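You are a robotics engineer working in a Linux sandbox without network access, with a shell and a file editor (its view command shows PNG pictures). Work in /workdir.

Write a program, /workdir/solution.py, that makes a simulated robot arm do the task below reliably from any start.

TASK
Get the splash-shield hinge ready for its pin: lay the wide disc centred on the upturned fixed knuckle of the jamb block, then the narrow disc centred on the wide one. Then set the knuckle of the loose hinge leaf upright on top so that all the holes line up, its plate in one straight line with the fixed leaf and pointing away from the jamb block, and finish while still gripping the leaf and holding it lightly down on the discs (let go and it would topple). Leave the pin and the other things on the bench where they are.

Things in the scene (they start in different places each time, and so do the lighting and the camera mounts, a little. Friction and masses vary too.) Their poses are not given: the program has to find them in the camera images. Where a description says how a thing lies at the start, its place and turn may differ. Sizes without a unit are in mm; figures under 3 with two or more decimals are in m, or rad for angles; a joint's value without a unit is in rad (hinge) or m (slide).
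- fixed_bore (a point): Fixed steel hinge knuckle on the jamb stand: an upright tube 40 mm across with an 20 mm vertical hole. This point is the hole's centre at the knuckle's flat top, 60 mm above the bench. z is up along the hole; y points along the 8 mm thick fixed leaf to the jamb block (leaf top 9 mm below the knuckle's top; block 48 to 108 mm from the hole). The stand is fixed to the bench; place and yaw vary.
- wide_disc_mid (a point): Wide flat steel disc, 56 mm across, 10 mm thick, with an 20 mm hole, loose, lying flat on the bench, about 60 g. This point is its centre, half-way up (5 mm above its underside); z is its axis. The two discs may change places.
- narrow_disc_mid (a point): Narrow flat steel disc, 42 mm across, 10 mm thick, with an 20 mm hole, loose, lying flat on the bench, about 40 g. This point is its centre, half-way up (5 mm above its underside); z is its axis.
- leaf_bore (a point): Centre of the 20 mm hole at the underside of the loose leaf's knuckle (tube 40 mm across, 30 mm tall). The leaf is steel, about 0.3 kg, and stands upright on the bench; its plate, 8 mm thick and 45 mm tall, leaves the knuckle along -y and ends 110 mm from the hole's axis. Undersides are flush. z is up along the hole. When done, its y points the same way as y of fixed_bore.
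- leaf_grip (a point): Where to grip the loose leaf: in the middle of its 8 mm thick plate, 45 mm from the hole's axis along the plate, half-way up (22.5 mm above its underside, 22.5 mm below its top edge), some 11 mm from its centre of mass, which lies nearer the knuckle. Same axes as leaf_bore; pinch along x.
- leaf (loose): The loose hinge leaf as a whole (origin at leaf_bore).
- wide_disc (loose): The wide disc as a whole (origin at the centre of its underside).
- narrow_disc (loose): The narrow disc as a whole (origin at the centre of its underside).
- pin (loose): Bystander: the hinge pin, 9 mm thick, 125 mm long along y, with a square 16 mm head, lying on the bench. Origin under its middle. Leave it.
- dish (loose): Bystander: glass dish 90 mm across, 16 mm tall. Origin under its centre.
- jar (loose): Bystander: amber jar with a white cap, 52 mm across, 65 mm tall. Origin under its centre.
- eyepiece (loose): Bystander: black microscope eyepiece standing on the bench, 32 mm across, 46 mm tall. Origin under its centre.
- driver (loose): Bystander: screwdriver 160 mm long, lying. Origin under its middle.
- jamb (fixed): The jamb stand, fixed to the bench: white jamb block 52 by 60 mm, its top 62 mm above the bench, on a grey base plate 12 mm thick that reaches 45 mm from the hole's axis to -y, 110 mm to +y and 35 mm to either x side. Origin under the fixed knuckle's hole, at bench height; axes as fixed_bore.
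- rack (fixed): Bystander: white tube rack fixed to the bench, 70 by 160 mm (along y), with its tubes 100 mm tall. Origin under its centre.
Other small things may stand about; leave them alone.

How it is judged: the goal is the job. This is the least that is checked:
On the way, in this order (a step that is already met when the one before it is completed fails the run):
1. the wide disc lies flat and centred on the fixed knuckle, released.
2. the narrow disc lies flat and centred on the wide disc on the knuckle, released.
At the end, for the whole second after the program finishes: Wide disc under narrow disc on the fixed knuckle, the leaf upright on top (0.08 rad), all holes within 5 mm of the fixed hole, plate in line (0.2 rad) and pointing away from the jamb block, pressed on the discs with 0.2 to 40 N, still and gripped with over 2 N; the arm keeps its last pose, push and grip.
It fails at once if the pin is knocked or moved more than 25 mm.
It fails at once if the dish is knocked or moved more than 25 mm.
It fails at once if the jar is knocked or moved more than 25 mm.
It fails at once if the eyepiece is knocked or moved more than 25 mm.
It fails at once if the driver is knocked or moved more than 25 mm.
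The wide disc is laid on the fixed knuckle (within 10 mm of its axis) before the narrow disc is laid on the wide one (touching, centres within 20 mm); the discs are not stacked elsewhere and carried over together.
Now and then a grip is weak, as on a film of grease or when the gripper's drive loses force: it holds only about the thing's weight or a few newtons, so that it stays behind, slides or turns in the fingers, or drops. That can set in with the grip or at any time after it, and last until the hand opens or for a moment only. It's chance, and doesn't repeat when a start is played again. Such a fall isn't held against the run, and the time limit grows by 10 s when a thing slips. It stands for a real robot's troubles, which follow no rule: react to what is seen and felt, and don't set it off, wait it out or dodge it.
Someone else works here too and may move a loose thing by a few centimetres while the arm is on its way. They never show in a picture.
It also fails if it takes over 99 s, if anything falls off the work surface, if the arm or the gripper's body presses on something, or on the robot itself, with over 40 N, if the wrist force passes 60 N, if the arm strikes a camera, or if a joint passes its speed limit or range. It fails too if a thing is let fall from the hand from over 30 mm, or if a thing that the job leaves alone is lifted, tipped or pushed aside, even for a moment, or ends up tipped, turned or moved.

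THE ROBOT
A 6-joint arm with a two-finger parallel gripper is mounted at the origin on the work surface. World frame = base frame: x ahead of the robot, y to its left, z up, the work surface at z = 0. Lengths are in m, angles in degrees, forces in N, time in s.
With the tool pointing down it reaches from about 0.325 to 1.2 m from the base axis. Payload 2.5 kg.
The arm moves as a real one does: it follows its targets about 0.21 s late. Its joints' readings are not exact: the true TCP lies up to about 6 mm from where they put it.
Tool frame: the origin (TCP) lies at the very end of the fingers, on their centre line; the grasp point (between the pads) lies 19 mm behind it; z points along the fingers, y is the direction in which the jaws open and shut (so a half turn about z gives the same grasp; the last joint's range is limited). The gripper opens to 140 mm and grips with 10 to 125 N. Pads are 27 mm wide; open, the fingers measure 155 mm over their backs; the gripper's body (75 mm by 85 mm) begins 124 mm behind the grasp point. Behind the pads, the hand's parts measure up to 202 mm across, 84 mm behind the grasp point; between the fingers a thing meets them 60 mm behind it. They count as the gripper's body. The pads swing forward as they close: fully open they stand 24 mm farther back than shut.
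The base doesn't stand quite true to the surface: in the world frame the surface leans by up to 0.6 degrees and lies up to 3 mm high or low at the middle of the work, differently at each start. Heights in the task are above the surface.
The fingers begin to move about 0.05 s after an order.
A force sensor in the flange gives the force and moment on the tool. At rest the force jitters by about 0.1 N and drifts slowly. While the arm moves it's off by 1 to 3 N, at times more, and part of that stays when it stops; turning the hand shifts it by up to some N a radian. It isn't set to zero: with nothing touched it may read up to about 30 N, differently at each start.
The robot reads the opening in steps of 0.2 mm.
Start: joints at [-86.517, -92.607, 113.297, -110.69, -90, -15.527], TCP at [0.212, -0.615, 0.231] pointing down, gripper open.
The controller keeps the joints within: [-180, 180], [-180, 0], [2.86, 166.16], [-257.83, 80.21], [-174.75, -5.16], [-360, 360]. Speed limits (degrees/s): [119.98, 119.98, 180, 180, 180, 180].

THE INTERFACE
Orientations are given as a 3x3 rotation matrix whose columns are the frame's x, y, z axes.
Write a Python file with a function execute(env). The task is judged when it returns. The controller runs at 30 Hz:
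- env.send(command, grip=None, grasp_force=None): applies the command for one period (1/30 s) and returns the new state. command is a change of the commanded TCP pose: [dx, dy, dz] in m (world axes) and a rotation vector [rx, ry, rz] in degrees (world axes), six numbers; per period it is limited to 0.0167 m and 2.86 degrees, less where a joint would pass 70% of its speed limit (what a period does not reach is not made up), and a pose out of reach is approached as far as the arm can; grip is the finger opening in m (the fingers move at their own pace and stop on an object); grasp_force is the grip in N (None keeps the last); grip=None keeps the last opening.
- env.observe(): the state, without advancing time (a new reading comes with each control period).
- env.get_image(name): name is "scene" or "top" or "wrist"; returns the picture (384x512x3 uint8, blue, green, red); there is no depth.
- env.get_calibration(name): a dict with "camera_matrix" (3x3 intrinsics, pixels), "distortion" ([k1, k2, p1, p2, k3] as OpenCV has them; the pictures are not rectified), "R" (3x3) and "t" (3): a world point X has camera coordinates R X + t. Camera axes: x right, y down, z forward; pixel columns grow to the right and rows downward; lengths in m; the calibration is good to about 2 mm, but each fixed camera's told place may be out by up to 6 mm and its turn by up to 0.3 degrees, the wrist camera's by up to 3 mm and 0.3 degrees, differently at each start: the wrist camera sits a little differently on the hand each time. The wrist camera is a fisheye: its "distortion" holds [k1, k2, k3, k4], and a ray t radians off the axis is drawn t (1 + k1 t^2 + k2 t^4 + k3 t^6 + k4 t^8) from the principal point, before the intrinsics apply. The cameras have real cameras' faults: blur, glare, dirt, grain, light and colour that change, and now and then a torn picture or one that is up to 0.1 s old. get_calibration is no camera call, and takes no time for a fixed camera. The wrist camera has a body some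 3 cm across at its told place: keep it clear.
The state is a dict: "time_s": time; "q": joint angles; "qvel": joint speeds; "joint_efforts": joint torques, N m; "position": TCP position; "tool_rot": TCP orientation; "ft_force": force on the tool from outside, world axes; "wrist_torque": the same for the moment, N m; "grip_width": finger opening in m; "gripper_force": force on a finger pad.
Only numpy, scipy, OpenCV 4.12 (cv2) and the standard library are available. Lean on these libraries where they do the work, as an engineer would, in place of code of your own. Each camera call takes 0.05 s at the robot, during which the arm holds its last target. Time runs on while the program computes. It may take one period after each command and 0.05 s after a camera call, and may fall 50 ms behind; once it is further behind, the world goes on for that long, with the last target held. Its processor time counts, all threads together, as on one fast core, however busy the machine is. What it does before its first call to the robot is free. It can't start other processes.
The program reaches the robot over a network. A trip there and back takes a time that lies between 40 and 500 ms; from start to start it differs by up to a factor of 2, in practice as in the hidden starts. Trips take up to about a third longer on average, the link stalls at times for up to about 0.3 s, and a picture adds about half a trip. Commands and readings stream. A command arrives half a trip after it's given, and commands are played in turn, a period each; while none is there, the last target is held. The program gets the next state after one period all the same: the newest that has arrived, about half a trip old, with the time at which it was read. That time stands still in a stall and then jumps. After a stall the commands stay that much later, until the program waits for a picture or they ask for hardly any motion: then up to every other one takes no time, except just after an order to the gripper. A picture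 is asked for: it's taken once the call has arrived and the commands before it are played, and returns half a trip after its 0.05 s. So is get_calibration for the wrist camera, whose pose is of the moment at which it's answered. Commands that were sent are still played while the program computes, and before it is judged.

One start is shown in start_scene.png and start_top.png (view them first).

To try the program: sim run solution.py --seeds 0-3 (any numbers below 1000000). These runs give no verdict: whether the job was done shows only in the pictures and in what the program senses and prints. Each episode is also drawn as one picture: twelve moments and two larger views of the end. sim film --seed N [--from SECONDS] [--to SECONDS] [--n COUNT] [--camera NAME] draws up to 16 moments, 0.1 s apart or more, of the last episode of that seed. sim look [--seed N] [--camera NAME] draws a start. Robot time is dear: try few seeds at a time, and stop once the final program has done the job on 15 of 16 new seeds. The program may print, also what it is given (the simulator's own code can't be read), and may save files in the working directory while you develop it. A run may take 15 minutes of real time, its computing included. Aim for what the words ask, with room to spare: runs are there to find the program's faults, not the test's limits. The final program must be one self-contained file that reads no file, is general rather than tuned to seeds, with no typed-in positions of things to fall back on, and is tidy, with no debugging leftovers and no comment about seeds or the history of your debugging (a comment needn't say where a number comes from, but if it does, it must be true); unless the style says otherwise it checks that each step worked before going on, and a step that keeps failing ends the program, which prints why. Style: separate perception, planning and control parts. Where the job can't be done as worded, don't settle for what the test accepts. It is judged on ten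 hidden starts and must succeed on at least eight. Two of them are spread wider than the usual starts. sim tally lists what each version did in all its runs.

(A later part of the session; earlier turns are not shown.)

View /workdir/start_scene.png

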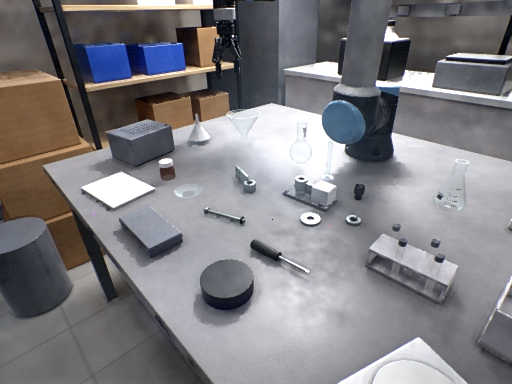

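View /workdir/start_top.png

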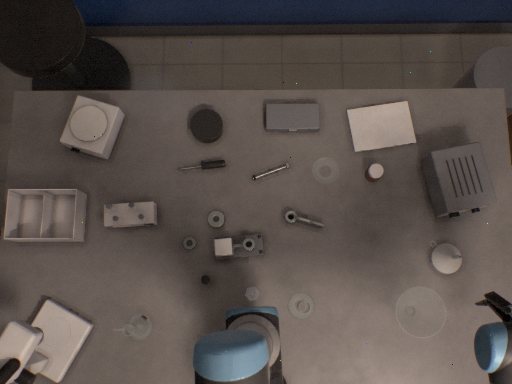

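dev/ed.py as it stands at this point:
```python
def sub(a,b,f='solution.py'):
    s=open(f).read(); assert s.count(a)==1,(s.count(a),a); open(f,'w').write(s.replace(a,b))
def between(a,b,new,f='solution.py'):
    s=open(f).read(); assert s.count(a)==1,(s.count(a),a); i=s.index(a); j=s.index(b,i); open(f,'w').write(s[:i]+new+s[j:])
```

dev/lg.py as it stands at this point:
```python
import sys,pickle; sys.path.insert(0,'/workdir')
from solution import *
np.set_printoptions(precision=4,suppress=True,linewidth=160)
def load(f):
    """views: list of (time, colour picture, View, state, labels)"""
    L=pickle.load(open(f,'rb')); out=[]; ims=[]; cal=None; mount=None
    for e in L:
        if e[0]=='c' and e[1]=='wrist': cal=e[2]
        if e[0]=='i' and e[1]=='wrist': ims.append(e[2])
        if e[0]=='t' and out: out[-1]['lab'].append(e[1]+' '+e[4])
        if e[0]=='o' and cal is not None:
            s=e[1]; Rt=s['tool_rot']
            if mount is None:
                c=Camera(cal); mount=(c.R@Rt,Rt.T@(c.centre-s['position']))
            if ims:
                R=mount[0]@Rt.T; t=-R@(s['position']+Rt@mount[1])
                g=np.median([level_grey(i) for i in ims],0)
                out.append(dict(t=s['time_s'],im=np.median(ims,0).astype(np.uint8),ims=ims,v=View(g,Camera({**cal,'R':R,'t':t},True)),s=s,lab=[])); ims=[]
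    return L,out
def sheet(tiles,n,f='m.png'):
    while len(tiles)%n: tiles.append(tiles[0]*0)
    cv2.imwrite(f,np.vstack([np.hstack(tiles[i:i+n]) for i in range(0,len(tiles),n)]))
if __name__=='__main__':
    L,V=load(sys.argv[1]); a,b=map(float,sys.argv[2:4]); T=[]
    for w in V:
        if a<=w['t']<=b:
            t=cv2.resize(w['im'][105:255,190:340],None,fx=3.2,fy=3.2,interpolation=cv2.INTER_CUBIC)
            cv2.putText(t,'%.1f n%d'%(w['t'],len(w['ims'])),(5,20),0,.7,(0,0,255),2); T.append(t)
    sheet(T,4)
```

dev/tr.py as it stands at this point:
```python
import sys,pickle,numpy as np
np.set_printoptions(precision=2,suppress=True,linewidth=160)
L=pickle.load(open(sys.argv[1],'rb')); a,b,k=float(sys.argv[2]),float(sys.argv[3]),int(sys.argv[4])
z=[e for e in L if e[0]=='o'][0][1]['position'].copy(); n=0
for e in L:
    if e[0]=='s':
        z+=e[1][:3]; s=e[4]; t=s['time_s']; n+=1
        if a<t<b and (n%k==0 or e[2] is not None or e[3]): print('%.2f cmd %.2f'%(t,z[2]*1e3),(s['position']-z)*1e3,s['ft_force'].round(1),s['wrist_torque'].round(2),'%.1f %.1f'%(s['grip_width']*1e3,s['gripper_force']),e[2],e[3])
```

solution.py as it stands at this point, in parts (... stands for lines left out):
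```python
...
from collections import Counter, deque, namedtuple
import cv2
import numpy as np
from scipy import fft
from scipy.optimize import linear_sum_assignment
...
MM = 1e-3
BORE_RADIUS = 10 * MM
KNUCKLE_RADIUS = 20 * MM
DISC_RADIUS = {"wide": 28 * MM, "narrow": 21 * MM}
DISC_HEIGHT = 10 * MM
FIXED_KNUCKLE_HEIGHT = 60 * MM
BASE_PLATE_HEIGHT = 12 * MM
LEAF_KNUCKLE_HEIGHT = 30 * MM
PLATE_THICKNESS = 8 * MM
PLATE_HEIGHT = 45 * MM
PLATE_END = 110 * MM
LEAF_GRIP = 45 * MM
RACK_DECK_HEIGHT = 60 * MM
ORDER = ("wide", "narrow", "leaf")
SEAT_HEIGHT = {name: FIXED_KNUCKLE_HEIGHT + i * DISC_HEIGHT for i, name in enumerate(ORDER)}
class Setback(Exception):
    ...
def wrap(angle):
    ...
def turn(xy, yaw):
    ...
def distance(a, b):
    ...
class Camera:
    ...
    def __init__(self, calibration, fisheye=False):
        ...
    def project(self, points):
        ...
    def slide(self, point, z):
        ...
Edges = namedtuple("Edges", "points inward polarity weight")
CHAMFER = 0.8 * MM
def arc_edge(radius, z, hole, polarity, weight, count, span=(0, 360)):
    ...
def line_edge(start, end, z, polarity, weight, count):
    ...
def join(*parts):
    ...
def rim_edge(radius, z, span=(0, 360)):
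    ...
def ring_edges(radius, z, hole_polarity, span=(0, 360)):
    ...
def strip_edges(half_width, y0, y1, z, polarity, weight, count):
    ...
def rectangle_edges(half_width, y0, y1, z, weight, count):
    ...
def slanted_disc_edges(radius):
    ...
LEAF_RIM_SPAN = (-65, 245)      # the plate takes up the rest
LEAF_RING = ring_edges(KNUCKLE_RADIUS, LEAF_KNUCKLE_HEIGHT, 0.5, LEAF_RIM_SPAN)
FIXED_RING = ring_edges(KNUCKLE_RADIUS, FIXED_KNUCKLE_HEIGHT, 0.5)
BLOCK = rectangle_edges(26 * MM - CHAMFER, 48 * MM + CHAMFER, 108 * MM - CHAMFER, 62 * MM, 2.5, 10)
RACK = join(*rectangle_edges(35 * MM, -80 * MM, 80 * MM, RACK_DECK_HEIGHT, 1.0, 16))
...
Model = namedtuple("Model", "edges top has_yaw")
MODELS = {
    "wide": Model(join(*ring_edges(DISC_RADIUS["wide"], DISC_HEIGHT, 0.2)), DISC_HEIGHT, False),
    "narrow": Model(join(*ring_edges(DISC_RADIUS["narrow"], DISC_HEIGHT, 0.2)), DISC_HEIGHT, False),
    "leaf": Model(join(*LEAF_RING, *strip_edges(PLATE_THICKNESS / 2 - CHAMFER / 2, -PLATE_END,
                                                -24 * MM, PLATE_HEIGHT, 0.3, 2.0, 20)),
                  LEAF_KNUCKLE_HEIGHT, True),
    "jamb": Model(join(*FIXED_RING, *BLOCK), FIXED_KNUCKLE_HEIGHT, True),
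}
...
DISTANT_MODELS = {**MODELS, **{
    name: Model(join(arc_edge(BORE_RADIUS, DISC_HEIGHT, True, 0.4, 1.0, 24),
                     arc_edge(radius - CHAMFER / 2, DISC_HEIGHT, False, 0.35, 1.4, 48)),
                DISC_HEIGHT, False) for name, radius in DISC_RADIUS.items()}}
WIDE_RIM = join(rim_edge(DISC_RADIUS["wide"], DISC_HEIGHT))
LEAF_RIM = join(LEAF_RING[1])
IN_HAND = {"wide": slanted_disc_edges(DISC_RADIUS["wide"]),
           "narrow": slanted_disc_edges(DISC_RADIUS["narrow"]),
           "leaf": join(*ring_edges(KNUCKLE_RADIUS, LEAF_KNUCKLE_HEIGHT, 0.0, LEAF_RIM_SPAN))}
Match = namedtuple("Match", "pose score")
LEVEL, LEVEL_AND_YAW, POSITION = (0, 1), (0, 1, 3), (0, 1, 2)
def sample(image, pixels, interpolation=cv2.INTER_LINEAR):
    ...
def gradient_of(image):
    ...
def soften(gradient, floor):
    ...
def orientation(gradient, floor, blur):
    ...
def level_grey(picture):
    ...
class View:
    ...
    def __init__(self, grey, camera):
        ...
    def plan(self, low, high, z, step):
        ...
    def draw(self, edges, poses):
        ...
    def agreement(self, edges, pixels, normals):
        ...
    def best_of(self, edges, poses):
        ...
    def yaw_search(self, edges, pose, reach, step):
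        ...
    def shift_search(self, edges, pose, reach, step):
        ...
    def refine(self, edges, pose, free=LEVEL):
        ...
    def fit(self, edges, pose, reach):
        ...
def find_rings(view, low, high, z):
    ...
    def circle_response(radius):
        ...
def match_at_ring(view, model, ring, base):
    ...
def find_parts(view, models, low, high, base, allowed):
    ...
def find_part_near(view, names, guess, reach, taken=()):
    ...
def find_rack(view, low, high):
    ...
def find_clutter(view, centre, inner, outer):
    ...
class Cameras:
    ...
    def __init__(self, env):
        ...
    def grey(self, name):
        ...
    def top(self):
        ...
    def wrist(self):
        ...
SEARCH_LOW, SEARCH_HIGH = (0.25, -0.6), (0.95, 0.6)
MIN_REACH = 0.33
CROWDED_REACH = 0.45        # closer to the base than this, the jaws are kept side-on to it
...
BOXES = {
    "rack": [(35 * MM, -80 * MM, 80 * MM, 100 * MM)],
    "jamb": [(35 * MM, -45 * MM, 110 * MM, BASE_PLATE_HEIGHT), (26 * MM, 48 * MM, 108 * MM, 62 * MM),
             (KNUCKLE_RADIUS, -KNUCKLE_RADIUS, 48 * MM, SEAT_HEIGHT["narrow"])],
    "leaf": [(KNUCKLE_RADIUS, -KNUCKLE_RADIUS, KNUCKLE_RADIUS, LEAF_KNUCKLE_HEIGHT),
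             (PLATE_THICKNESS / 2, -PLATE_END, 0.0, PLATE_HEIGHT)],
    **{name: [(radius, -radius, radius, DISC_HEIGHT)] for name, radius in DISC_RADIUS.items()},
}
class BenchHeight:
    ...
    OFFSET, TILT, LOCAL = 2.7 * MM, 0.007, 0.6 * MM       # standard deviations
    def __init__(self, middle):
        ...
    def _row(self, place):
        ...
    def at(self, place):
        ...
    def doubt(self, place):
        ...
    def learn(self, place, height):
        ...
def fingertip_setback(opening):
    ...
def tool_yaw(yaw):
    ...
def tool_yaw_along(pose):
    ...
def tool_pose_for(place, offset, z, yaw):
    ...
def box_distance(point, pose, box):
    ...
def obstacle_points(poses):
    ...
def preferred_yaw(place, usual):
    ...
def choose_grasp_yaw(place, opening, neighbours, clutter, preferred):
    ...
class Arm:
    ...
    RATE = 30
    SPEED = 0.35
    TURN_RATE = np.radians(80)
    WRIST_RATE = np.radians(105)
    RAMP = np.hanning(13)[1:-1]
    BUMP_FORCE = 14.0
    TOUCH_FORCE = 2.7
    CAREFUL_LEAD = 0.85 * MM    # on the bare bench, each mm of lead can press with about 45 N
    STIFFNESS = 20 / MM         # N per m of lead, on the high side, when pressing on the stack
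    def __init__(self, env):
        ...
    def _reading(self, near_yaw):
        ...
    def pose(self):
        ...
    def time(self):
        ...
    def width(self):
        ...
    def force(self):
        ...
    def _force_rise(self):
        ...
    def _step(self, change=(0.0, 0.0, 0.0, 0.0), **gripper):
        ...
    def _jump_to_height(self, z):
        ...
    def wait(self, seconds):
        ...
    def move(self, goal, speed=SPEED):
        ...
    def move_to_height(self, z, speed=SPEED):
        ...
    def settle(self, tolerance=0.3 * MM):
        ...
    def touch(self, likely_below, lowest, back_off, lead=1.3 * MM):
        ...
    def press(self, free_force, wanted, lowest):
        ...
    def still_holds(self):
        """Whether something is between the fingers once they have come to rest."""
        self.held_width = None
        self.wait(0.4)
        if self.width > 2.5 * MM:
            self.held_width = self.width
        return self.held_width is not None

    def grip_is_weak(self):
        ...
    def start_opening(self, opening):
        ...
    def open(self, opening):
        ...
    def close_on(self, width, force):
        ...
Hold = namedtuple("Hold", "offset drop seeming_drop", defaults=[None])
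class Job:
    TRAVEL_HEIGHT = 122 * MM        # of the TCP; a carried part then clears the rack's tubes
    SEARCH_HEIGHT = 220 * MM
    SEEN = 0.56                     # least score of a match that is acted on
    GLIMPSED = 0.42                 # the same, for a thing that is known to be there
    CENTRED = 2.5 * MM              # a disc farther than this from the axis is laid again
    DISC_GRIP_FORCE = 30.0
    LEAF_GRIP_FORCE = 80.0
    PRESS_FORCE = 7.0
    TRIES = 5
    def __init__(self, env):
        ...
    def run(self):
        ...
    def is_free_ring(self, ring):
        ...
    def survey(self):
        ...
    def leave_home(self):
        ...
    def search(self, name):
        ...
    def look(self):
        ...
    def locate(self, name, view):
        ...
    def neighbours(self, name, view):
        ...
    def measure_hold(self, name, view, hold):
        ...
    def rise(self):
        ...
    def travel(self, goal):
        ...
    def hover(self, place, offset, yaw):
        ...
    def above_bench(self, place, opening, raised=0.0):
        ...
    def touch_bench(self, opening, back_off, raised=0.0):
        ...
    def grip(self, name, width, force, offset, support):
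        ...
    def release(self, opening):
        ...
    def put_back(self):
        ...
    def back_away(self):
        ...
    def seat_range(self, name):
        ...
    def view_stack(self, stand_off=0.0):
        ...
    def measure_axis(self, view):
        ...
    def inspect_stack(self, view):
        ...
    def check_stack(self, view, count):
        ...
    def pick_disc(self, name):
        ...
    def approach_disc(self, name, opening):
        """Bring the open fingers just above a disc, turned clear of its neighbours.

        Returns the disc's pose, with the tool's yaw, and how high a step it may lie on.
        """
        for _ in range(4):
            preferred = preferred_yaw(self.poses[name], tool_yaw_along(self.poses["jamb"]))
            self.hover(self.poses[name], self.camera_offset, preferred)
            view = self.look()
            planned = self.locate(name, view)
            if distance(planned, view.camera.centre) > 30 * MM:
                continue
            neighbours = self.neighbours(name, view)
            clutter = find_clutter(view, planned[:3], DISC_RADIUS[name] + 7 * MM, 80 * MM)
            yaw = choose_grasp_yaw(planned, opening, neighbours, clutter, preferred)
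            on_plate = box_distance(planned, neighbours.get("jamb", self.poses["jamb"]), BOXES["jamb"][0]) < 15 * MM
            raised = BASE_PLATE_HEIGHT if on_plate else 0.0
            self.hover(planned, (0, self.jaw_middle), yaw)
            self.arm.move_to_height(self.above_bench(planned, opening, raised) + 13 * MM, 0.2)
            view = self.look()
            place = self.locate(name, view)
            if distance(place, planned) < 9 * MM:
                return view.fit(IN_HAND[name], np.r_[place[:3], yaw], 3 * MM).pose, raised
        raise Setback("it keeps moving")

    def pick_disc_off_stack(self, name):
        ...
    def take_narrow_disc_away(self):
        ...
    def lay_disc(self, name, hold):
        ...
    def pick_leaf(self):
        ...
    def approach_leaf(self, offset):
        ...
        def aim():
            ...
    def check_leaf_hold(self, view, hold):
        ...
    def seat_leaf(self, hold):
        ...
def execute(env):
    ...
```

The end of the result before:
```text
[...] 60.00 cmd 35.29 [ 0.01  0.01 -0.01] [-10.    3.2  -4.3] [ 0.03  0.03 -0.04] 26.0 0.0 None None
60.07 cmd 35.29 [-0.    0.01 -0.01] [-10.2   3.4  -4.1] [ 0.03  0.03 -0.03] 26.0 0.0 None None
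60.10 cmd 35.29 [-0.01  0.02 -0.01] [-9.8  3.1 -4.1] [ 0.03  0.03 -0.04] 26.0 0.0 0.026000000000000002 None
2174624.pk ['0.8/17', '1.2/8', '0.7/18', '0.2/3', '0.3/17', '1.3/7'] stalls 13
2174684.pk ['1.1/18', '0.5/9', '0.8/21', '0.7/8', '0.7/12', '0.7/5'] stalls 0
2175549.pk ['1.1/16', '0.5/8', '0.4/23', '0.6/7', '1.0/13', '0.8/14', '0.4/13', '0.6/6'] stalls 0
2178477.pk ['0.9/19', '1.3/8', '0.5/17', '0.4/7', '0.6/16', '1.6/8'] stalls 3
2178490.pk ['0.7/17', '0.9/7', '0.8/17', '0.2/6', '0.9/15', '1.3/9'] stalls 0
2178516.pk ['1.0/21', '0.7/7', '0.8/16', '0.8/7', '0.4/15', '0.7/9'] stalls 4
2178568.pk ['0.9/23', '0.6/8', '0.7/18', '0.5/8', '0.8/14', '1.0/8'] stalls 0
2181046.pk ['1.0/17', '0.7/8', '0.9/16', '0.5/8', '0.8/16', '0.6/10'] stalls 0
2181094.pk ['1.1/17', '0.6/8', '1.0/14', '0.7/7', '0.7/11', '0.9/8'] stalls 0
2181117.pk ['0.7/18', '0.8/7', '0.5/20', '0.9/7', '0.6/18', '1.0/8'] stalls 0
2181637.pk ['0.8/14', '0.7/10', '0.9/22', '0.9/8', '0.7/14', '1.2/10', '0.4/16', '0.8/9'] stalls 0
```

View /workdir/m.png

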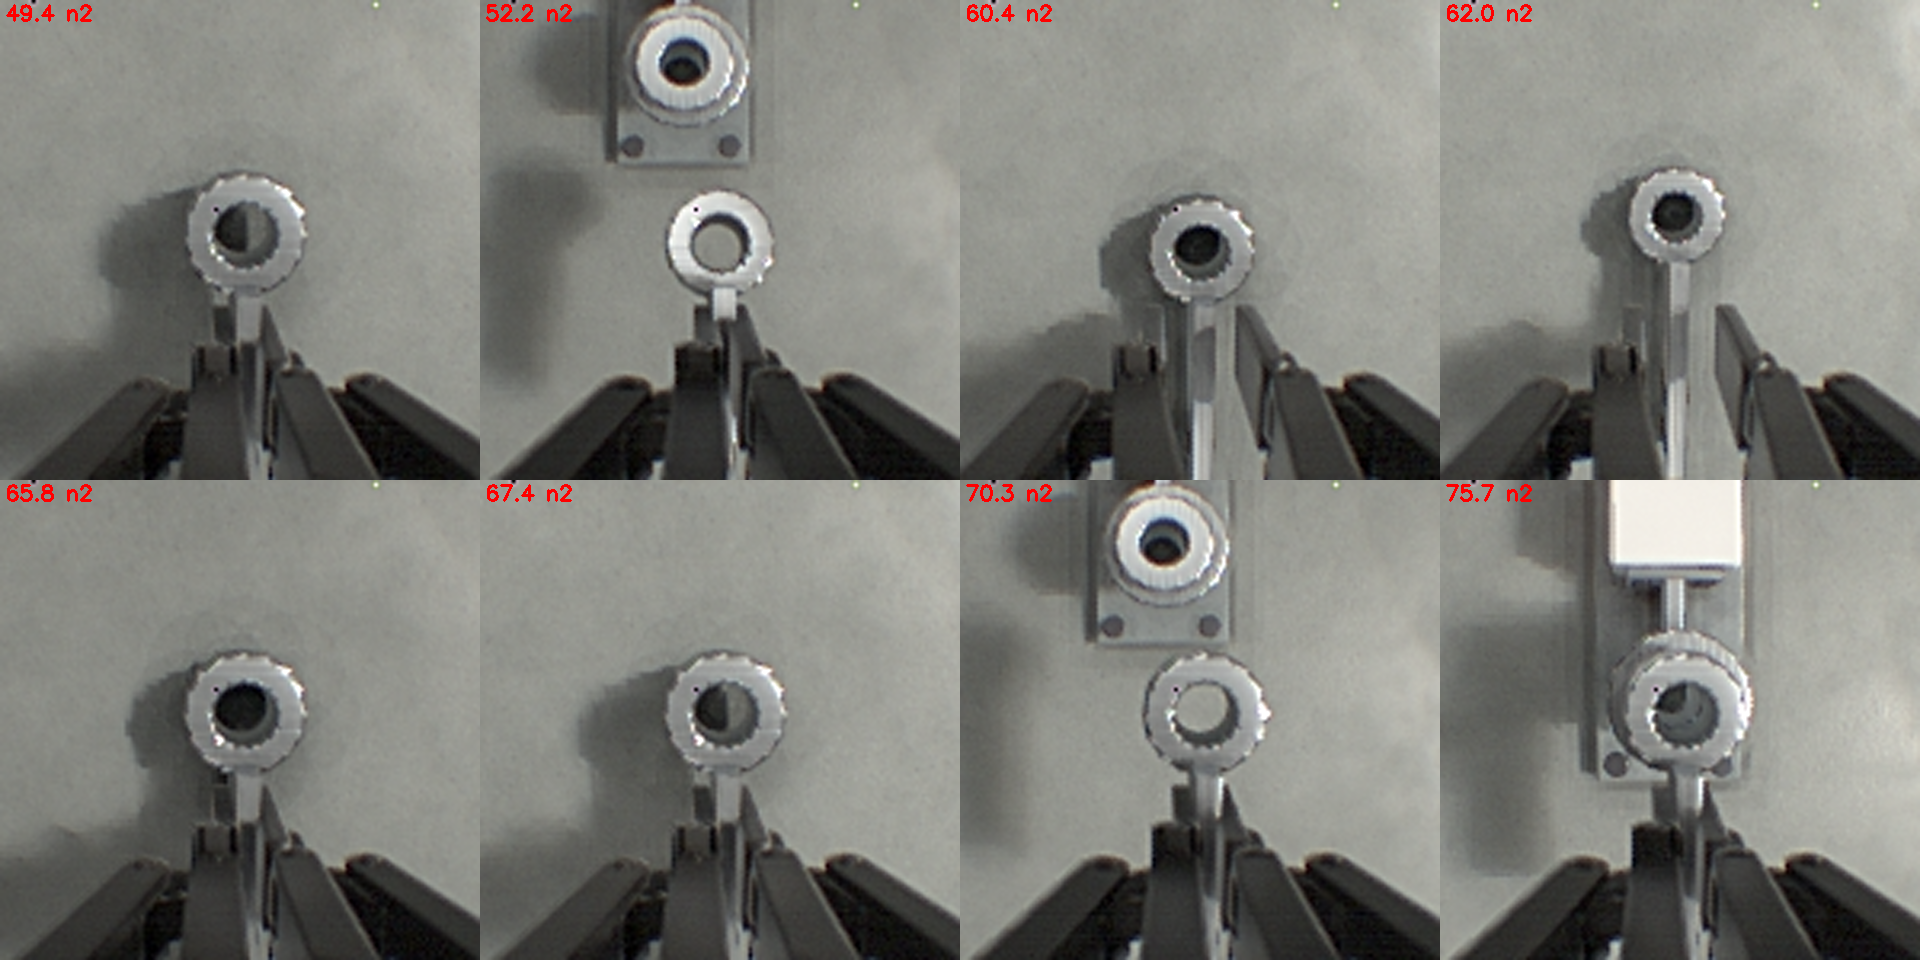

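```bash
cd /workdir; python3 - <<'E'
import sys; sys.path.insert(0,'dev')
from ed import *
sub("if self.width > 2.5 * MM:","if self.width > MM:")
sub("DISC_RADIUS[name] + 7 * MM, 80 * MM","DISC_RADIUS[name] + 9 * MM, 80 * MM")
E
cat > dev/inj.py <<'E'
_send=_Rec.send
_I={'n':0,'k':None}
_J=[]
_init=Job.__init__
def _i(s,e): _init(s,e); _J.append(s)
Job.__init__=_i
def _s(s,c,grip=None,grasp_force=None):
    if _J:
        j=_J[0]
        if DROP and j.carried==DROP and _I['k'] is None and j.arm.target[2]>0.11 and distance(j.arm.target,j.origins[DROP])>0.1:
            _I['k']=0; print('INJECT drop',s.t); grip=j.arm.width+0.008
        elif _I['k'] is not None:
            _I['k']+=1
            if _I['k']==8: grip=0.0
    return _send(s,c,grip,grasp_force)
_Rec.send=_s
_mh=Job.measure_hold
def _m(s,name,v,h):
    r=_mh(s,name,v,h)
    if name==OFF and not _I['n']: _I['n']=1; r=Hold(r.offset+[0.004,0.003],r.drop)
    return r
Job.measure_hold=_m
_sv=Job.survey
def _v(s): _sv(s); s.poses.pop(HIDE,None)
Job.survey=_v
E
t(){ (cat solution.py dev/wrap.py; echo "DROP,OFF,HIDE=$2"; cat dev/inj.py) > dev/inj$1.py; sim run dev/inj$1.py --seeds $1 > dev/o$1.txt; }
t 7 "'wide',None,'narrow'" & t 8 "'leaf',None,None" & t 10 "None,'narrow','leaf'" & wait; cat dev/o7.txt dev/o8.txt dev/o10.txt | grep -v "touch_bench\|inspect_stack"
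```

```text
seed 7: ran (72.59 s, 1.0 s of it while the program computed)
  peaks (forces smoothed over 0.04 s; joint_speed as a share of its limit): {'wrist_N': 18.93, 'joint_speed': 0.46}
  printed:
    0.0-0.0 find_parts 0.0000 -> wide:M([387.4 285.0 0.0 0.0d] 0.90) narrow:M([550.9 28.2 0.0 0.0d] 0.91) leaf:M([560.1 -160.7 0.0 24.0d] 0.86) jamb:M([706.9 96.4 0.0 -9.0d] 0.90)
    5.6-5.6 find_part_near 0.0750 -> (wide M([382.1 289.1 0.0 0.0d] 0.93))
    5.6-5.6 choose_grasp_yaw 0.0740 1.4137 -> 0.9948
    7.9-7.9 find_part_near 0.0750 -> (wide M([383.0 288.4 0.0 0.0d] 0.83))
    8.5-12.4 touch 0.0004 -0.0301 0.0046 -> -0.0042
    INJECT drop 14.5083
    14.7 s, wide part: the part slipped out of the fingers
    While putting it back: the part slipped out of the fingers
    17.1-17.1 find_part_near 0.0750 -> (wide M([464.0 234.0 0.8 0.0d] 0.93))
    18.4-18.4 find_part_near 0.0750 -> (wide M([463.9 234.1 0.8 0.0d] 0.91))
    18.4-18.4 choose_grasp_yaw 0.0740 1.4137 -> 0.9425
    20.8-20.8 find_part_near 0.0750 -> (wide M([465.0 233.8 0.8 0.0d] 0.84))
    21.4-23.0 touch -0.0029 -0.0182 0.0046 -> -0.0041
    26.8-26.8 find_part_near 0.0350 -> (jamb M([700.4 99.0 0.8 -9.4d] 0.84))
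         fit [700.3  99.    0.8] 0.86
    26.8-26.8 measure_hold wide -> ([0.5 0.9] -0.0006 None)
    28.0-30.9 touch 0.0630 0.0497 0.0004 -> 0.0610
         fit [700.4  99.2  61.6] 0.86
         fit [701.2 100.7  71.6] 0.49
    34.9-34.9 find_parts 0.0008 -> narrow:M([546.5 32.2 0.8 0.0d] 0.79) leaf:M([785.2 258.1 0.8 153.8d] 0.50)
    36.8-36.8 find_part_near 0.0750 -> (narrow M([544.2 32.8 0.8 0.0d] 0.90))
    36.8-36.8 choose_grasp_yaw 0.0600 1.4059 -> 1.3012
    39.0-39.0 find_part_near 0.0750 -> (narrow M([544.4 33.0 0.8 0.0d] 0.81))
    39.6-42.1 touch -0.0002 -0.0180 0.0039 -> -0.0035
         fit [700.4  99.4  61.6] 0.86
         fit [701.4 100.7  71.6] 0.47
    45.7-45.7 measure_hold narrow -> ([0.4 0.8] 0.0008 None)
    46.9-49.1 touch 0.0731 0.0659 0.0004 -> 0.0720
         fit [700.5  98.7  61.4] 0.74
         fit [700.3  98.9  71.4] 0.9
         rim [700.4  98.6  61.6] 0.58
    53.5-53.5 find_part_near 0.0750 -> (leaf M([555.3 -154.8 -1.0 23.0d] 0.83))
    54.9-54.9 find_part_near 0.0750 -> (leaf M([555.0 -154.8 -1.0 22.7d] 0.73))
    55.9-58.4 touch 0.0006 -0.0168 0.0045 -> -0.0023
    59.5-59.5 measure_hold leaf -> ([44.9  0.7] 0.0043 0.0082)
    61.0-61.0 measure_hold leaf -> ([44.9  0.7] 0.0043 0.0091)
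    63.9-63.9 measure_hold leaf -> ([44.7  0.7] 0.0043 0.0013)
         fit [700.5 100.2  61.4] 0.73
         fit [700.2  99.1  71.4] 0.88
         rim [700.1  99.4  61.6] 0.6
    65.6-68.0 touch 0.0874 0.0835 -0.0003 -> 0.0848
    68.0-69.0 press -1.0628 7.0000 0.0838 -> 6.3639
    69.3-69.3 measure_hold leaf -> ([45.1  0.8] 0.0043 0.0083)
    Done: the leaf is held down on both discs.
    END 69.0 [5.3, 5.2, 5.2, 5.3] 79.70834255218506 0.005704
    log dev/d/run_2183682.pk
seed 7 drawn, picture: /workdir/pics/film_15_7.png
1 run
seed 8: ran (78.47 s, 1.8 s of it while the program computed)
  peaks (forces smoothed over 0.04 s; joint_speed as a share of its limit): {'wrist_N': 19.37, 'joint_speed': 0.53}; upsets: ['wide_disc was moved 16 mm at 4.7 s']
  printed:
    0.0-0.0 find_parts 0.0000 -> wide:M([421.3 -43.2 0.0 0.0d] 0.95) narrow:M([488.5 213.7 0.0 0.0d] 0.91) leaf:M([475.5 -182.2 0.0 -12.8d] 0.88) jamb:M([627.8 142.9 0.0 9.8d] 0.92)
    5.9-5.9 find_part_near 0.0750 -> (wide M([425.6 -24.8 0.0 0.0d] 0.90))
    5.9-5.9 choose_grasp_yaw 0.0740 3.0395 -> 3.3537
    8.2-8.2 find_part_near 0.0750 -> (wide M([425.1 -25.7 0.0 0.0d] 0.93))
    8.7-12.9 touch -0.0006 -0.0273 0.0046 -> -0.0068
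    16.9-16.9 find_part_near 0.0350 -> (jamb M([622.4 148.5 -1.2 10.0d] 0.86))
         fit [622.4 148.2  -1.2] 0.91
    16.9-16.9 measure_hold wide -> ([0.7 1.1] -0.0006 None)
    18.1-21.6 touch 0.0613 0.0470 0.0004 -> 0.0579
         fit [622.8 147.7  58.4] 0.93
         fit [620.9 147.   68.4] 0.5
    25.8-25.8 find_part_near 0.0750 -> (narrow M([480.9 218.2 -1.4 0.0d] 0.93))
    25.8-25.8 choose_grasp_yaw 0.0600 1.7454 -> 1.4836
    28.0-28.0 find_part_near 0.0750 -> (narrow M([480.5 217.9 -1.4 0.0d] 0.93))
    28.6-31.3 touch -0.0016 -0.0221 0.0039 -> -0.0048
         fit [622.8 147.7  58.4] 0.93
         fit [621.5 146.6  68.4] 0.5
    34.8-34.8 measure_hold narrow -> ([0.9 1. ] 0.0008 None)
    36.0-39.1 touch 0.0700 0.0628 0.0004 -> 0.0665
         fit [622.8 147.7  57.1] 0.85
         fit [622.6 147.7  67.1] 0.93
         rim [623.1 148.   58.4] 0.78
    43.9-43.9 find_part_near 0.0750 -> (leaf M([474.0 -175.7 -1.4 -14.3d] 0.92))
    45.3-45.3 find_part_near 0.0750 -> (leaf M([473.8 -175.8 -1.4 -14.4d] 0.87))
    46.3-48.5 touch 0.0004 -0.0166 0.0045 -> -0.0019
    49.6-49.6 measure_hold leaf -> ([45.   1.1] 0.0043 0.0088)
    51.1-51.1 measure_hold leaf -> ([45.1  1.2] 0.0043 0.0103)
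    INJECT drop 52.2833
    52.5 s, leaf part: the part slipped out of the fingers
    53.7-53.7 find_part_near 0.0750 -> (leaf M([517.5 -111.3 -1.5 -55.7d] 0.31))
    53.4 s, leaf part: it is not where it was last seen
    55.7-55.7 find_parts -0.0016 -> leaf:M([604.8 199.1 -1.6 -6.8d] 0.44)
    57.4-57.4 find_parts -0.0015 -> leaf:M([256.0 -430.0 -1.5 -18.0d] 0.49)
    59.6-59.6 find_parts -0.0016 -> leaf:M([707.4 197.3 -1.6 159.0d] 0.55)
    61.9-61.9 find_parts -0.0018 -> leaf:M([634.3 605.8 -1.8 172.5d] 0.56)
    61.6 s, leaf part: it is not to be seen anywhere on the bench
    62.7-62.7 find_parts -0.0018 -> leaf:M([634.3 605.8 -1.8 172.5d] 0.56)
    63.1-63.1 find_parts -0.0018 -> leaf:M([634.3 605.8 -1.8 172.5d] 0.56)
    65.3-65.3 find_parts -0.0016 -> leaf:M([707.4 197.3 -1.6 159.0d] 0.54)
    67.5-67.5 find_parts -0.0015 -> leaf:M([256.0 -428.0 -1.5 -18.0d] 0.48)
    67.2 s, leaf part: it is not to be seen anywhere on the bench
    68.3-68.3 find_parts -0.0015 -> leaf:M([256.0 -430.0 -1.5 -18.0d] 0.48)
    68.7-68.7 find_parts -0.0015 -> leaf:M([256.0 -430.0 -1.5 -18.0d] 0.48)
    71.0-71.0 find_parts -0.0016 -> leaf:M([707.4 197.3 -1.6 159.0d] 0.55)
    73.2-73.2 find_parts -0.0018 -> leaf:M([634.2 605.8 -1.8 172.5d] 0.56)
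    76.6-76.6 find_part_near 0.0750 -> (leaf M([608.9 580.7 -1.6 -81.5d] 0.50))
    76.3 s, leaf part: it is not where it was last seen
    Gave up: the leaf part failed 5 times; last, it is not where it was last seen
    log dev/d/run_2183970.pk
seed 8 drawn, picture: /workdir/pics/film_16_8.png
1 run
seed 10: ran (82.94 s, 1.27 s of it while the program computed)
  peaks (forces smoothed over 0.04 s; joint_speed as a share of its limit): {'wrist_N': 18.14, 'joint_speed': 0.32}
  printed:
    0.1-0.1 find_parts 0.0000 -> wide:M([449.4 303.0 0.0 0.0d] 0.83) narrow:M([513.6 17.1 0.0 0.0d] 0.76) leaf:M([517.2 -236.9 0.0 -33.0d] 0.93) jamb:M([650.5 73.3 0.0 -12.0d] 0.89)
    5.9-5.9 find_part_near 0.0750 -> (wide M([441.6 302.8 0.0 0.0d] 0.89))
    5.9-5.9 choose_grasp_yaw 0.0740 1.3614 -> 1.3614
    8.3-8.3 find_part_near 0.0750 -> (wide M([442.2 302.0 0.0 0.0d] 0.84))
    8.9-12.7 touch 0.0003 -0.0298 0.0046 -> -0.0028
    17.1-17.1 find_part_near 0.0350 -> (jamb M([644.4 75.4 1.4 -11.6d] 0.80))
         fit [644.4  75.1   1.4] 0.83
    17.1-17.1 measure_hold wide -> ([1.3 1.8] -0.0006 None)
    18.3-22.4 touch 0.0638 0.0500 0.0004 -> 0.0598
         fit [643.3  75.   60.4] 0.85
         fit [641.6  74.7  70.4] 0.52
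    26.9-26.9 find_part_near 0.0750 -> (narrow M([507.8 19.6 1.5 0.0d] 0.87))
    26.9-26.9 choose_grasp_yaw 0.0600 1.3676 -> 1.7341
    29.3-29.3 find_part_near 0.0750 -> (narrow M([507.4 19.3 1.5 0.0d] 0.91))
    30.0-33.2 touch 0.0010 -0.0184 0.0039 -> -0.0025
         fit [643.4  75.2  60.4] 0.84
         fit [641.8  75.   70.4] 0.52
    36.6-36.6 measure_hold narrow -> ([0.1 1.8] 0.0008 None)
    37.9-40.3 touch 0.0719 0.0647 0.0004 -> 0.0710
         fit [645.7  70.6  60.2] 0.65
         fit [645.5  70.1  70.2] 0.86
         rim [642.6  75.4  60.4] 0.67
    42.5 s, narrow part: the narrow disc lies 5.1 mm off centre
         fit [643.3  75.   60.2] 0.83
         fit [641.6  74.8  70.2] 0.51
    49.0-49.0 measure_hold narrow -> ([0.7 2. ] 0.0013 None)
    50.3-52.6 touch 0.0724 0.0650 0.0004 -> 0.0719
         fit [643.4  74.7  60.4] 0.66
         fit [643.3  74.8  70.4] 0.9
         rim [644.2  74.6  60.2] 0.48
    56.9-56.9 find_parts 0.0008 -> leaf:M([720.6 190.8 0.8 -180.8d] 0.56)
    58.6-58.6 find_parts 0.0009 -> leaf:M([719.5 193.0 0.9 -177.8d] 0.56)
    61.1-61.1 find_parts -0.0006 -> leaf:M([513.8 -233.1 -0.6 -32.3d] 0.90)
    62.9-62.9 find_part_near 0.0750 -> (leaf M([514.0 -232.5 -0.7 -32.5d] 0.92))
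    64.5-64.5 find_part_near 0.0750 -> (leaf M([514.1 -232.8 -0.7 -32.8d] 0.83))
    65.6-67.9 touch 0.0011 -0.0170 0.0045 -> -0.0008
    69.3-69.3 measure_hold leaf -> ([44.9  2.5] 0.0043 0.0130)
    71.0-71.0 measure_hold leaf -> ([45.   2.6] 0.0043 0.0142)
    74.2-74.2 measure_hold leaf -> ([44.8  2.6] 0.0043 0.0083)
         fit [643.6  76.2  60.4] 0.63
         fit [643.4  74.6  70.4] 0.9
         rim [643.8  75.5  60.2] 0.41
    75.9-78.6 touch 0.0864 0.0824 -0.0003 -> 0.0839
    78.6-79.1 press 9.2994 7.0000 0.0829 -> 5.5596
    79.5-79.5 measure_hold leaf -> ([44.9  2.8] 0.0043 0.0122)
    Done: the leaf is held down on both discs.
    END 79.1 [14.9, 14.5, 14.6, 14.5] 78.48266959190369 0.005952000000000001
    log dev/d/run_2184090.pk
seed 10 drawn, picture: /workdir/pics/film_17_10.png
1 run
```

```bash
cd /workdir; python3 - <<'E'
import sys; sys.path.insert(0,'dev')
from lg import *
L,V=load('dev/d/run_2183970.pk')
T=[cv2.resize(w['im'],None,fx=1.8,fy=1.8,interpolation=cv2.INTER_CUBIC) for w in V if 53<w['t']<62][:4]
sheet(T,2)
E
python3 dev/tr.py dev/d/run_2183970.pk 38.6 40 2
```

View /workdir/m.png

```text
38.64 cmd 66.89 [ 0.04 -0.01  0.76] [ 6.5  9.1 11.5] [-0.19  0.22  0.03] 40.4 7.1 None None
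38.71 cmd 66.71 [0.04 0.   0.75] [ 6.1  8.6 11. ] [-0.18  0.22  0.04] 40.4 7.1 None None
38.77 cmd 66.53 [ 0.03 -0.    0.75] [ 6.6  9.4 11.4] [-0.18  0.21  0.03] 40.4 7.1 None None
38.84 cmd 66.35 [0.04 0.   0.76] [ 6.2  9.2 11.4] [-0.2   0.22  0.04] 40.4 7.2 None None
38.91 cmd 66.16 [0.03 0.   0.76] [ 6.2  9.  11.5] [-0.19  0.21  0.03] 40.7 6.9 None None
38.98 cmd 65.98 [0.03 0.   0.76] [ 6.3  9.5 11.5] [-0.19  0.2   0.04] 40.7 6.8 None None
39.04 cmd 65.81 [0.03 0.01 0.77] [ 6.4  9.2 12.2] [-0.18  0.26  0.04] 40.7 7.0 None None
39.11 cmd 65.66 [0.14 0.   0.83] [ 6.3  9.4 14.2] [-0.17  0.29  0.04] 40.7 7.0 None None
39.17 cmd 66.88 [ 0.25  0.01 -0.48] [ 6.3  9.8 15.6] [-0.16  0.35  0.02] 40.7 7.1 None None
39.24 cmd 66.88 [ 0.39 -0.02 -0.49] [ 6.   9.2 16.1] [-0.16  0.35  0.03] 40.7 7.0 None None
39.31 cmd 66.88 [ 0.29 -0.01 -0.41] [ 6.6  9.1 11.7] [-0.17  0.12  0.04] 40.7 4.9 None None
39.38 cmd 66.88 [ 0.13 -0.   -0.31] [ 6.5  9.5 10.6] [-0.16  0.1   0.02] 40.7 4.1 None None
39.44 cmd 66.88 [ 0.    0.   -0.24] [6.5 9.2 9.8] [-0.16  0.11  0.03] 40.7 3.9 None None
39.48 cmd 66.88 [-0.01  0.   -0.2 ] [ 6.9  9.3 10.2] [-0.17  0.11  0.02] 40.7 5.5 0.054000000000000006 None
39.51 cmd 66.88 [-0.03  0.01 -0.16] [ 6.5  9.4 10. ] [-0.17  0.09  0.02] 40.7 6.3 None None
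39.58 cmd 66.88 [-0.03  0.01 -0.1 ] [ 6.   9.5 10.5] [-0.18  0.11  0.02] 42.9 0.0 None None
39.64 cmd 66.88 [ 0.    0.01 -0.04] [ 6.1  9.  10.2] [-0.17  0.1   0.03] 53.6 0.0 None None
39.71 cmd 67.38 [ 0.    0.   -0.51] [ 6.1  9.2 10. ] [-0.16  0.09  0.03] 54.1 0.0 None None
39.77 cmd 70.42 [ 0.01  0.01 -3.54] [ 6.6  9.3 10.4] [-0.16  0.1   0.03] 54.1 0.0 None None
39.84 cmd 78.09 [ -0.01   0.01 -11.13] [ 6.2  9.  10.2] [-0.17  0.1   0.04] 54.1 0.0 None None
39.91 cmd 90.29 [ -0.11   0.01 -22.72] [6.5 9.3 8.8] [-0.16  0.08  0.04] 54.1 0.0 None None
39.98 cmd 103.68 [ -0.23  -0.   -33.85] [7.2 8.7 8.5] [-0.15  0.09  0.04] 54.1 0.0 None None
```

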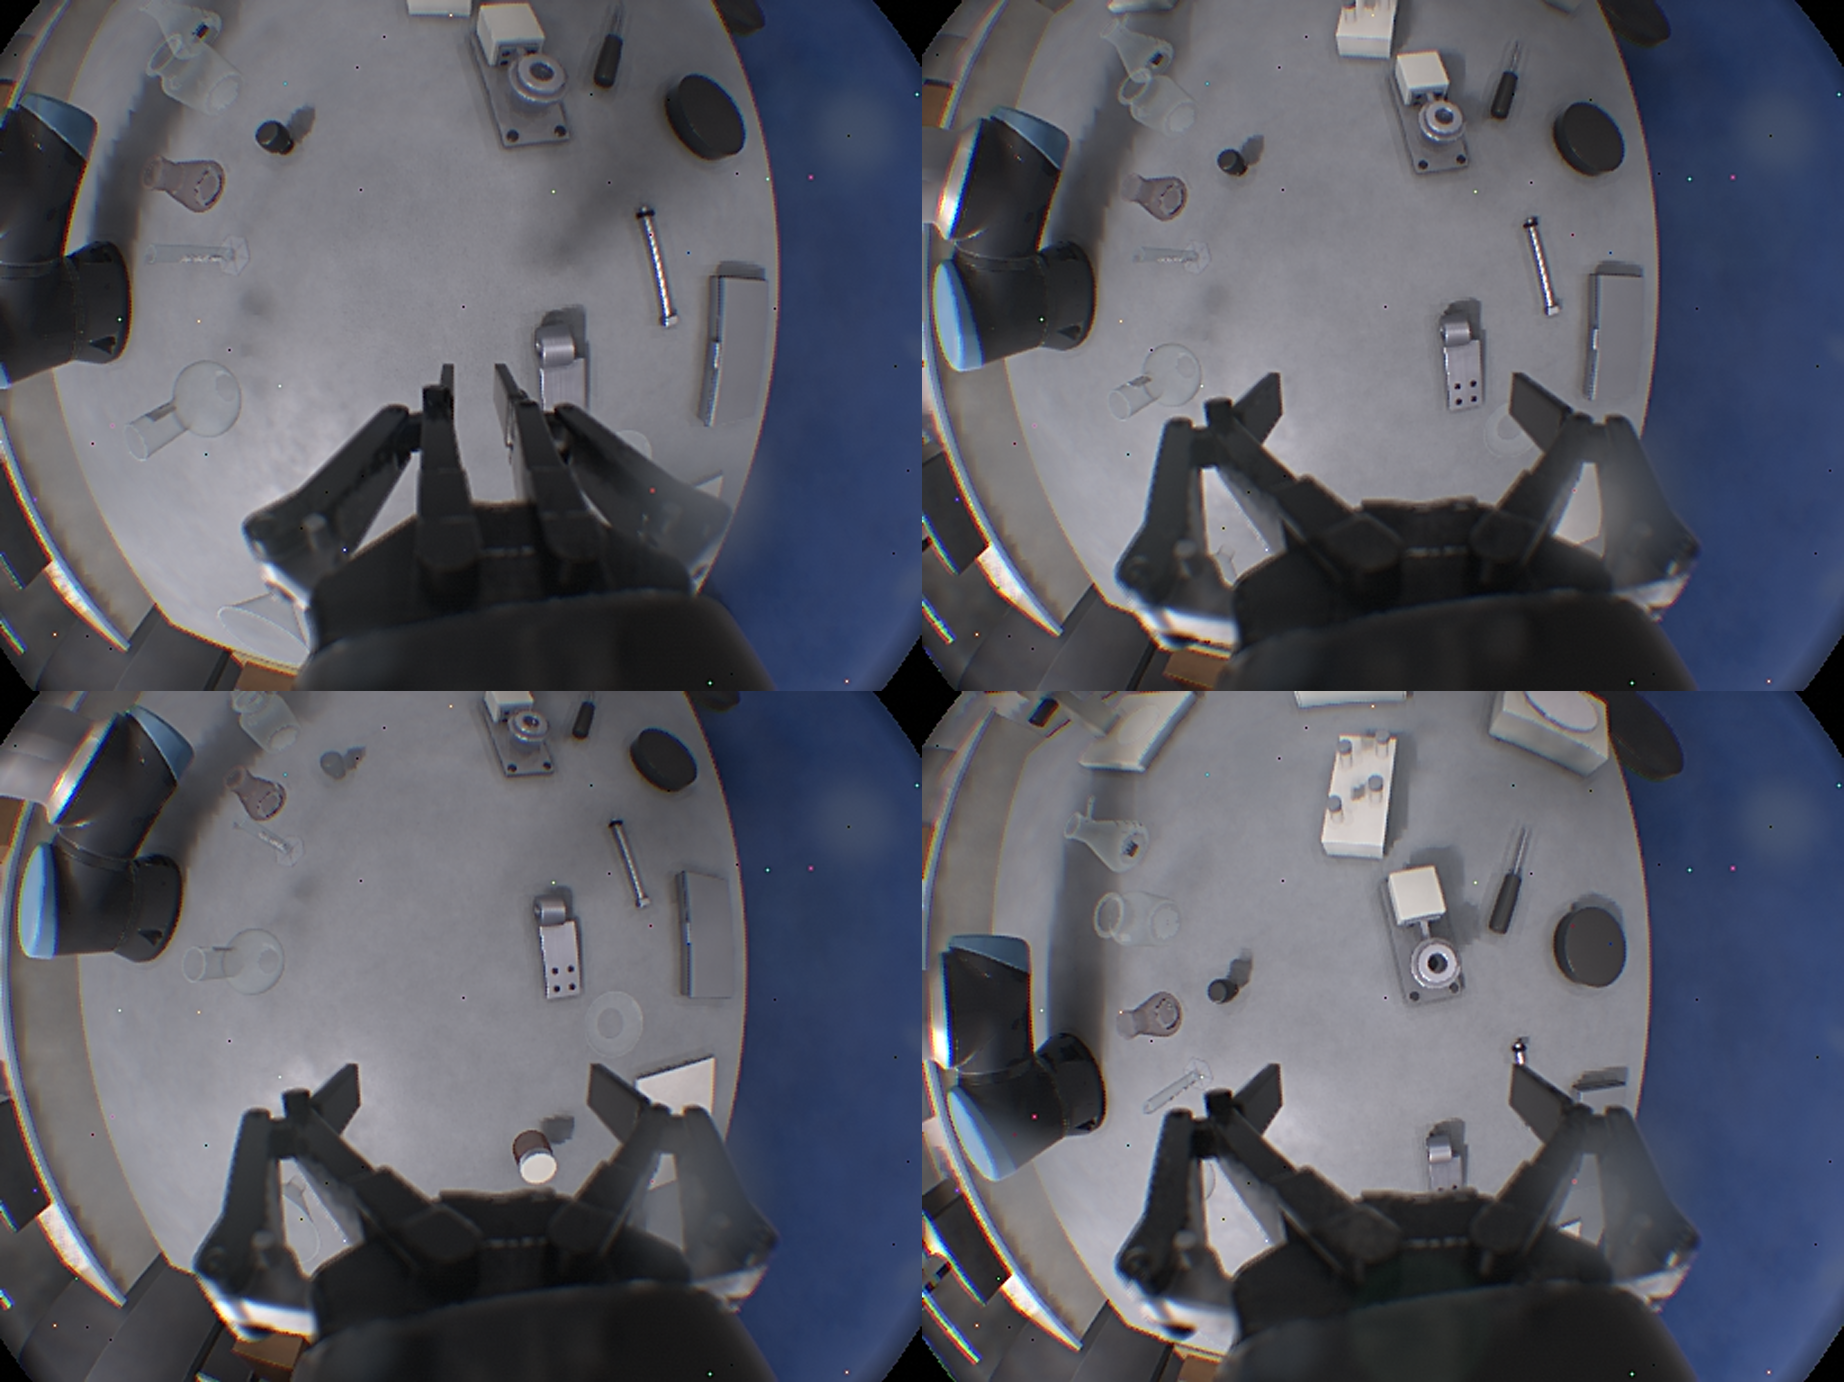

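```bash
cd /workdir; cat > dev/t9.py <<'E'
import pickle,glob,sys,numpy as np
for f in sorted(glob.glob('dev/d/run_*.pk'))[int(sys.argv[1]):]:
    L=pickle.load(open(f,'rb')); S=[e for e in L if e[0]=='s']; t0=None;o=[]
    for e in S:
        s=e[4]
        if e[2]==0.0 and e[3]: t0=s['time_s']; F=e[3]; seg=[]
        elif e[2] is not None and t0 is not None or (e is S[-1] and t0):
            a=np.array(seg); a=a[a[:,0]>.5]
            weak=a[a[:,1]<.6*F]
            o.append('%.0fs w%.1f-%.1f'%(a[-1,0],a[:,2].min()*1e3,a[:,2].max()*1e3)+(' WEAK %.1f-%.1f'%(weak[0,0],weak[-1,0]) if len(weak) else '')); t0=None
        if t0: seg.append((s['time_s']-t0,s['gripper_force'],s['grip_width']))
    print(f[-10:],o)
E
python3 dev/t9.py 2
```

```text
2174624.pk ['7s w53.6-53.6', '7s w39.9-39.9 WEAK 0.6-6.6', '14s w6.0-6.0']
2174684.pk ['7s w53.6-53.6', '7s w39.2-39.2', '16s w5.7-5.7']
2175549.pk ['9s w52.8-52.8', '7s w39.9-39.9', '15s w5.5-6.9 WEAK 1.4-1.4', '3s w7.4-7.7 WEAK 0.9-3.2', '16s w6.0-6.0']
2178477.pk ['7s w53.3-53.3', '7s w39.9-39.9', '12s w6.0-6.0']
2178490.pk ['8s w53.6-53.8', '6s w39.9-39.9', '12s w5.7-5.7']
2178516.pk ['7s w53.1-53.1', '7s w39.7-39.7', '12s w6.0-6.0']
2178568.pk ['8s w52.8-52.8', '7s w39.7-39.7', '13s w5.7-5.7']
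2181046.pk ['7s w53.8-54.1', '7s w39.4-39.4', '12s w5.7-6.0']
2181094.pk ['9s w53.3-53.3', '7s w39.9-39.9', '12s w5.7-5.7']
2181117.pk ['8s w53.6-53.6', '7s w39.9-39.9', '12s w5.7-5.7']
2181637.pk ['7s w52.3-54.1', '8s w39.9-39.9', '12s w4.2-5.7', '12s w5.7-5.7']
2183682.pk ['2s w53.6-53.6', '8s w54.1-54.3', '7s w39.9-39.9', '12s w5.7-5.7']
2183970.pk ['9s w54.1-54.1', '8s w40.4-40.7 WEAK 0.5-7.8', '3s w5.7-5.7']
2184090.pk ['10s w52.3-52.8', '7s w39.9-39.9', '1s w40.9-42.7 WEAK 0.5-0.8', '6s w38.9-38.9', '12s w6.0-6.0']
```

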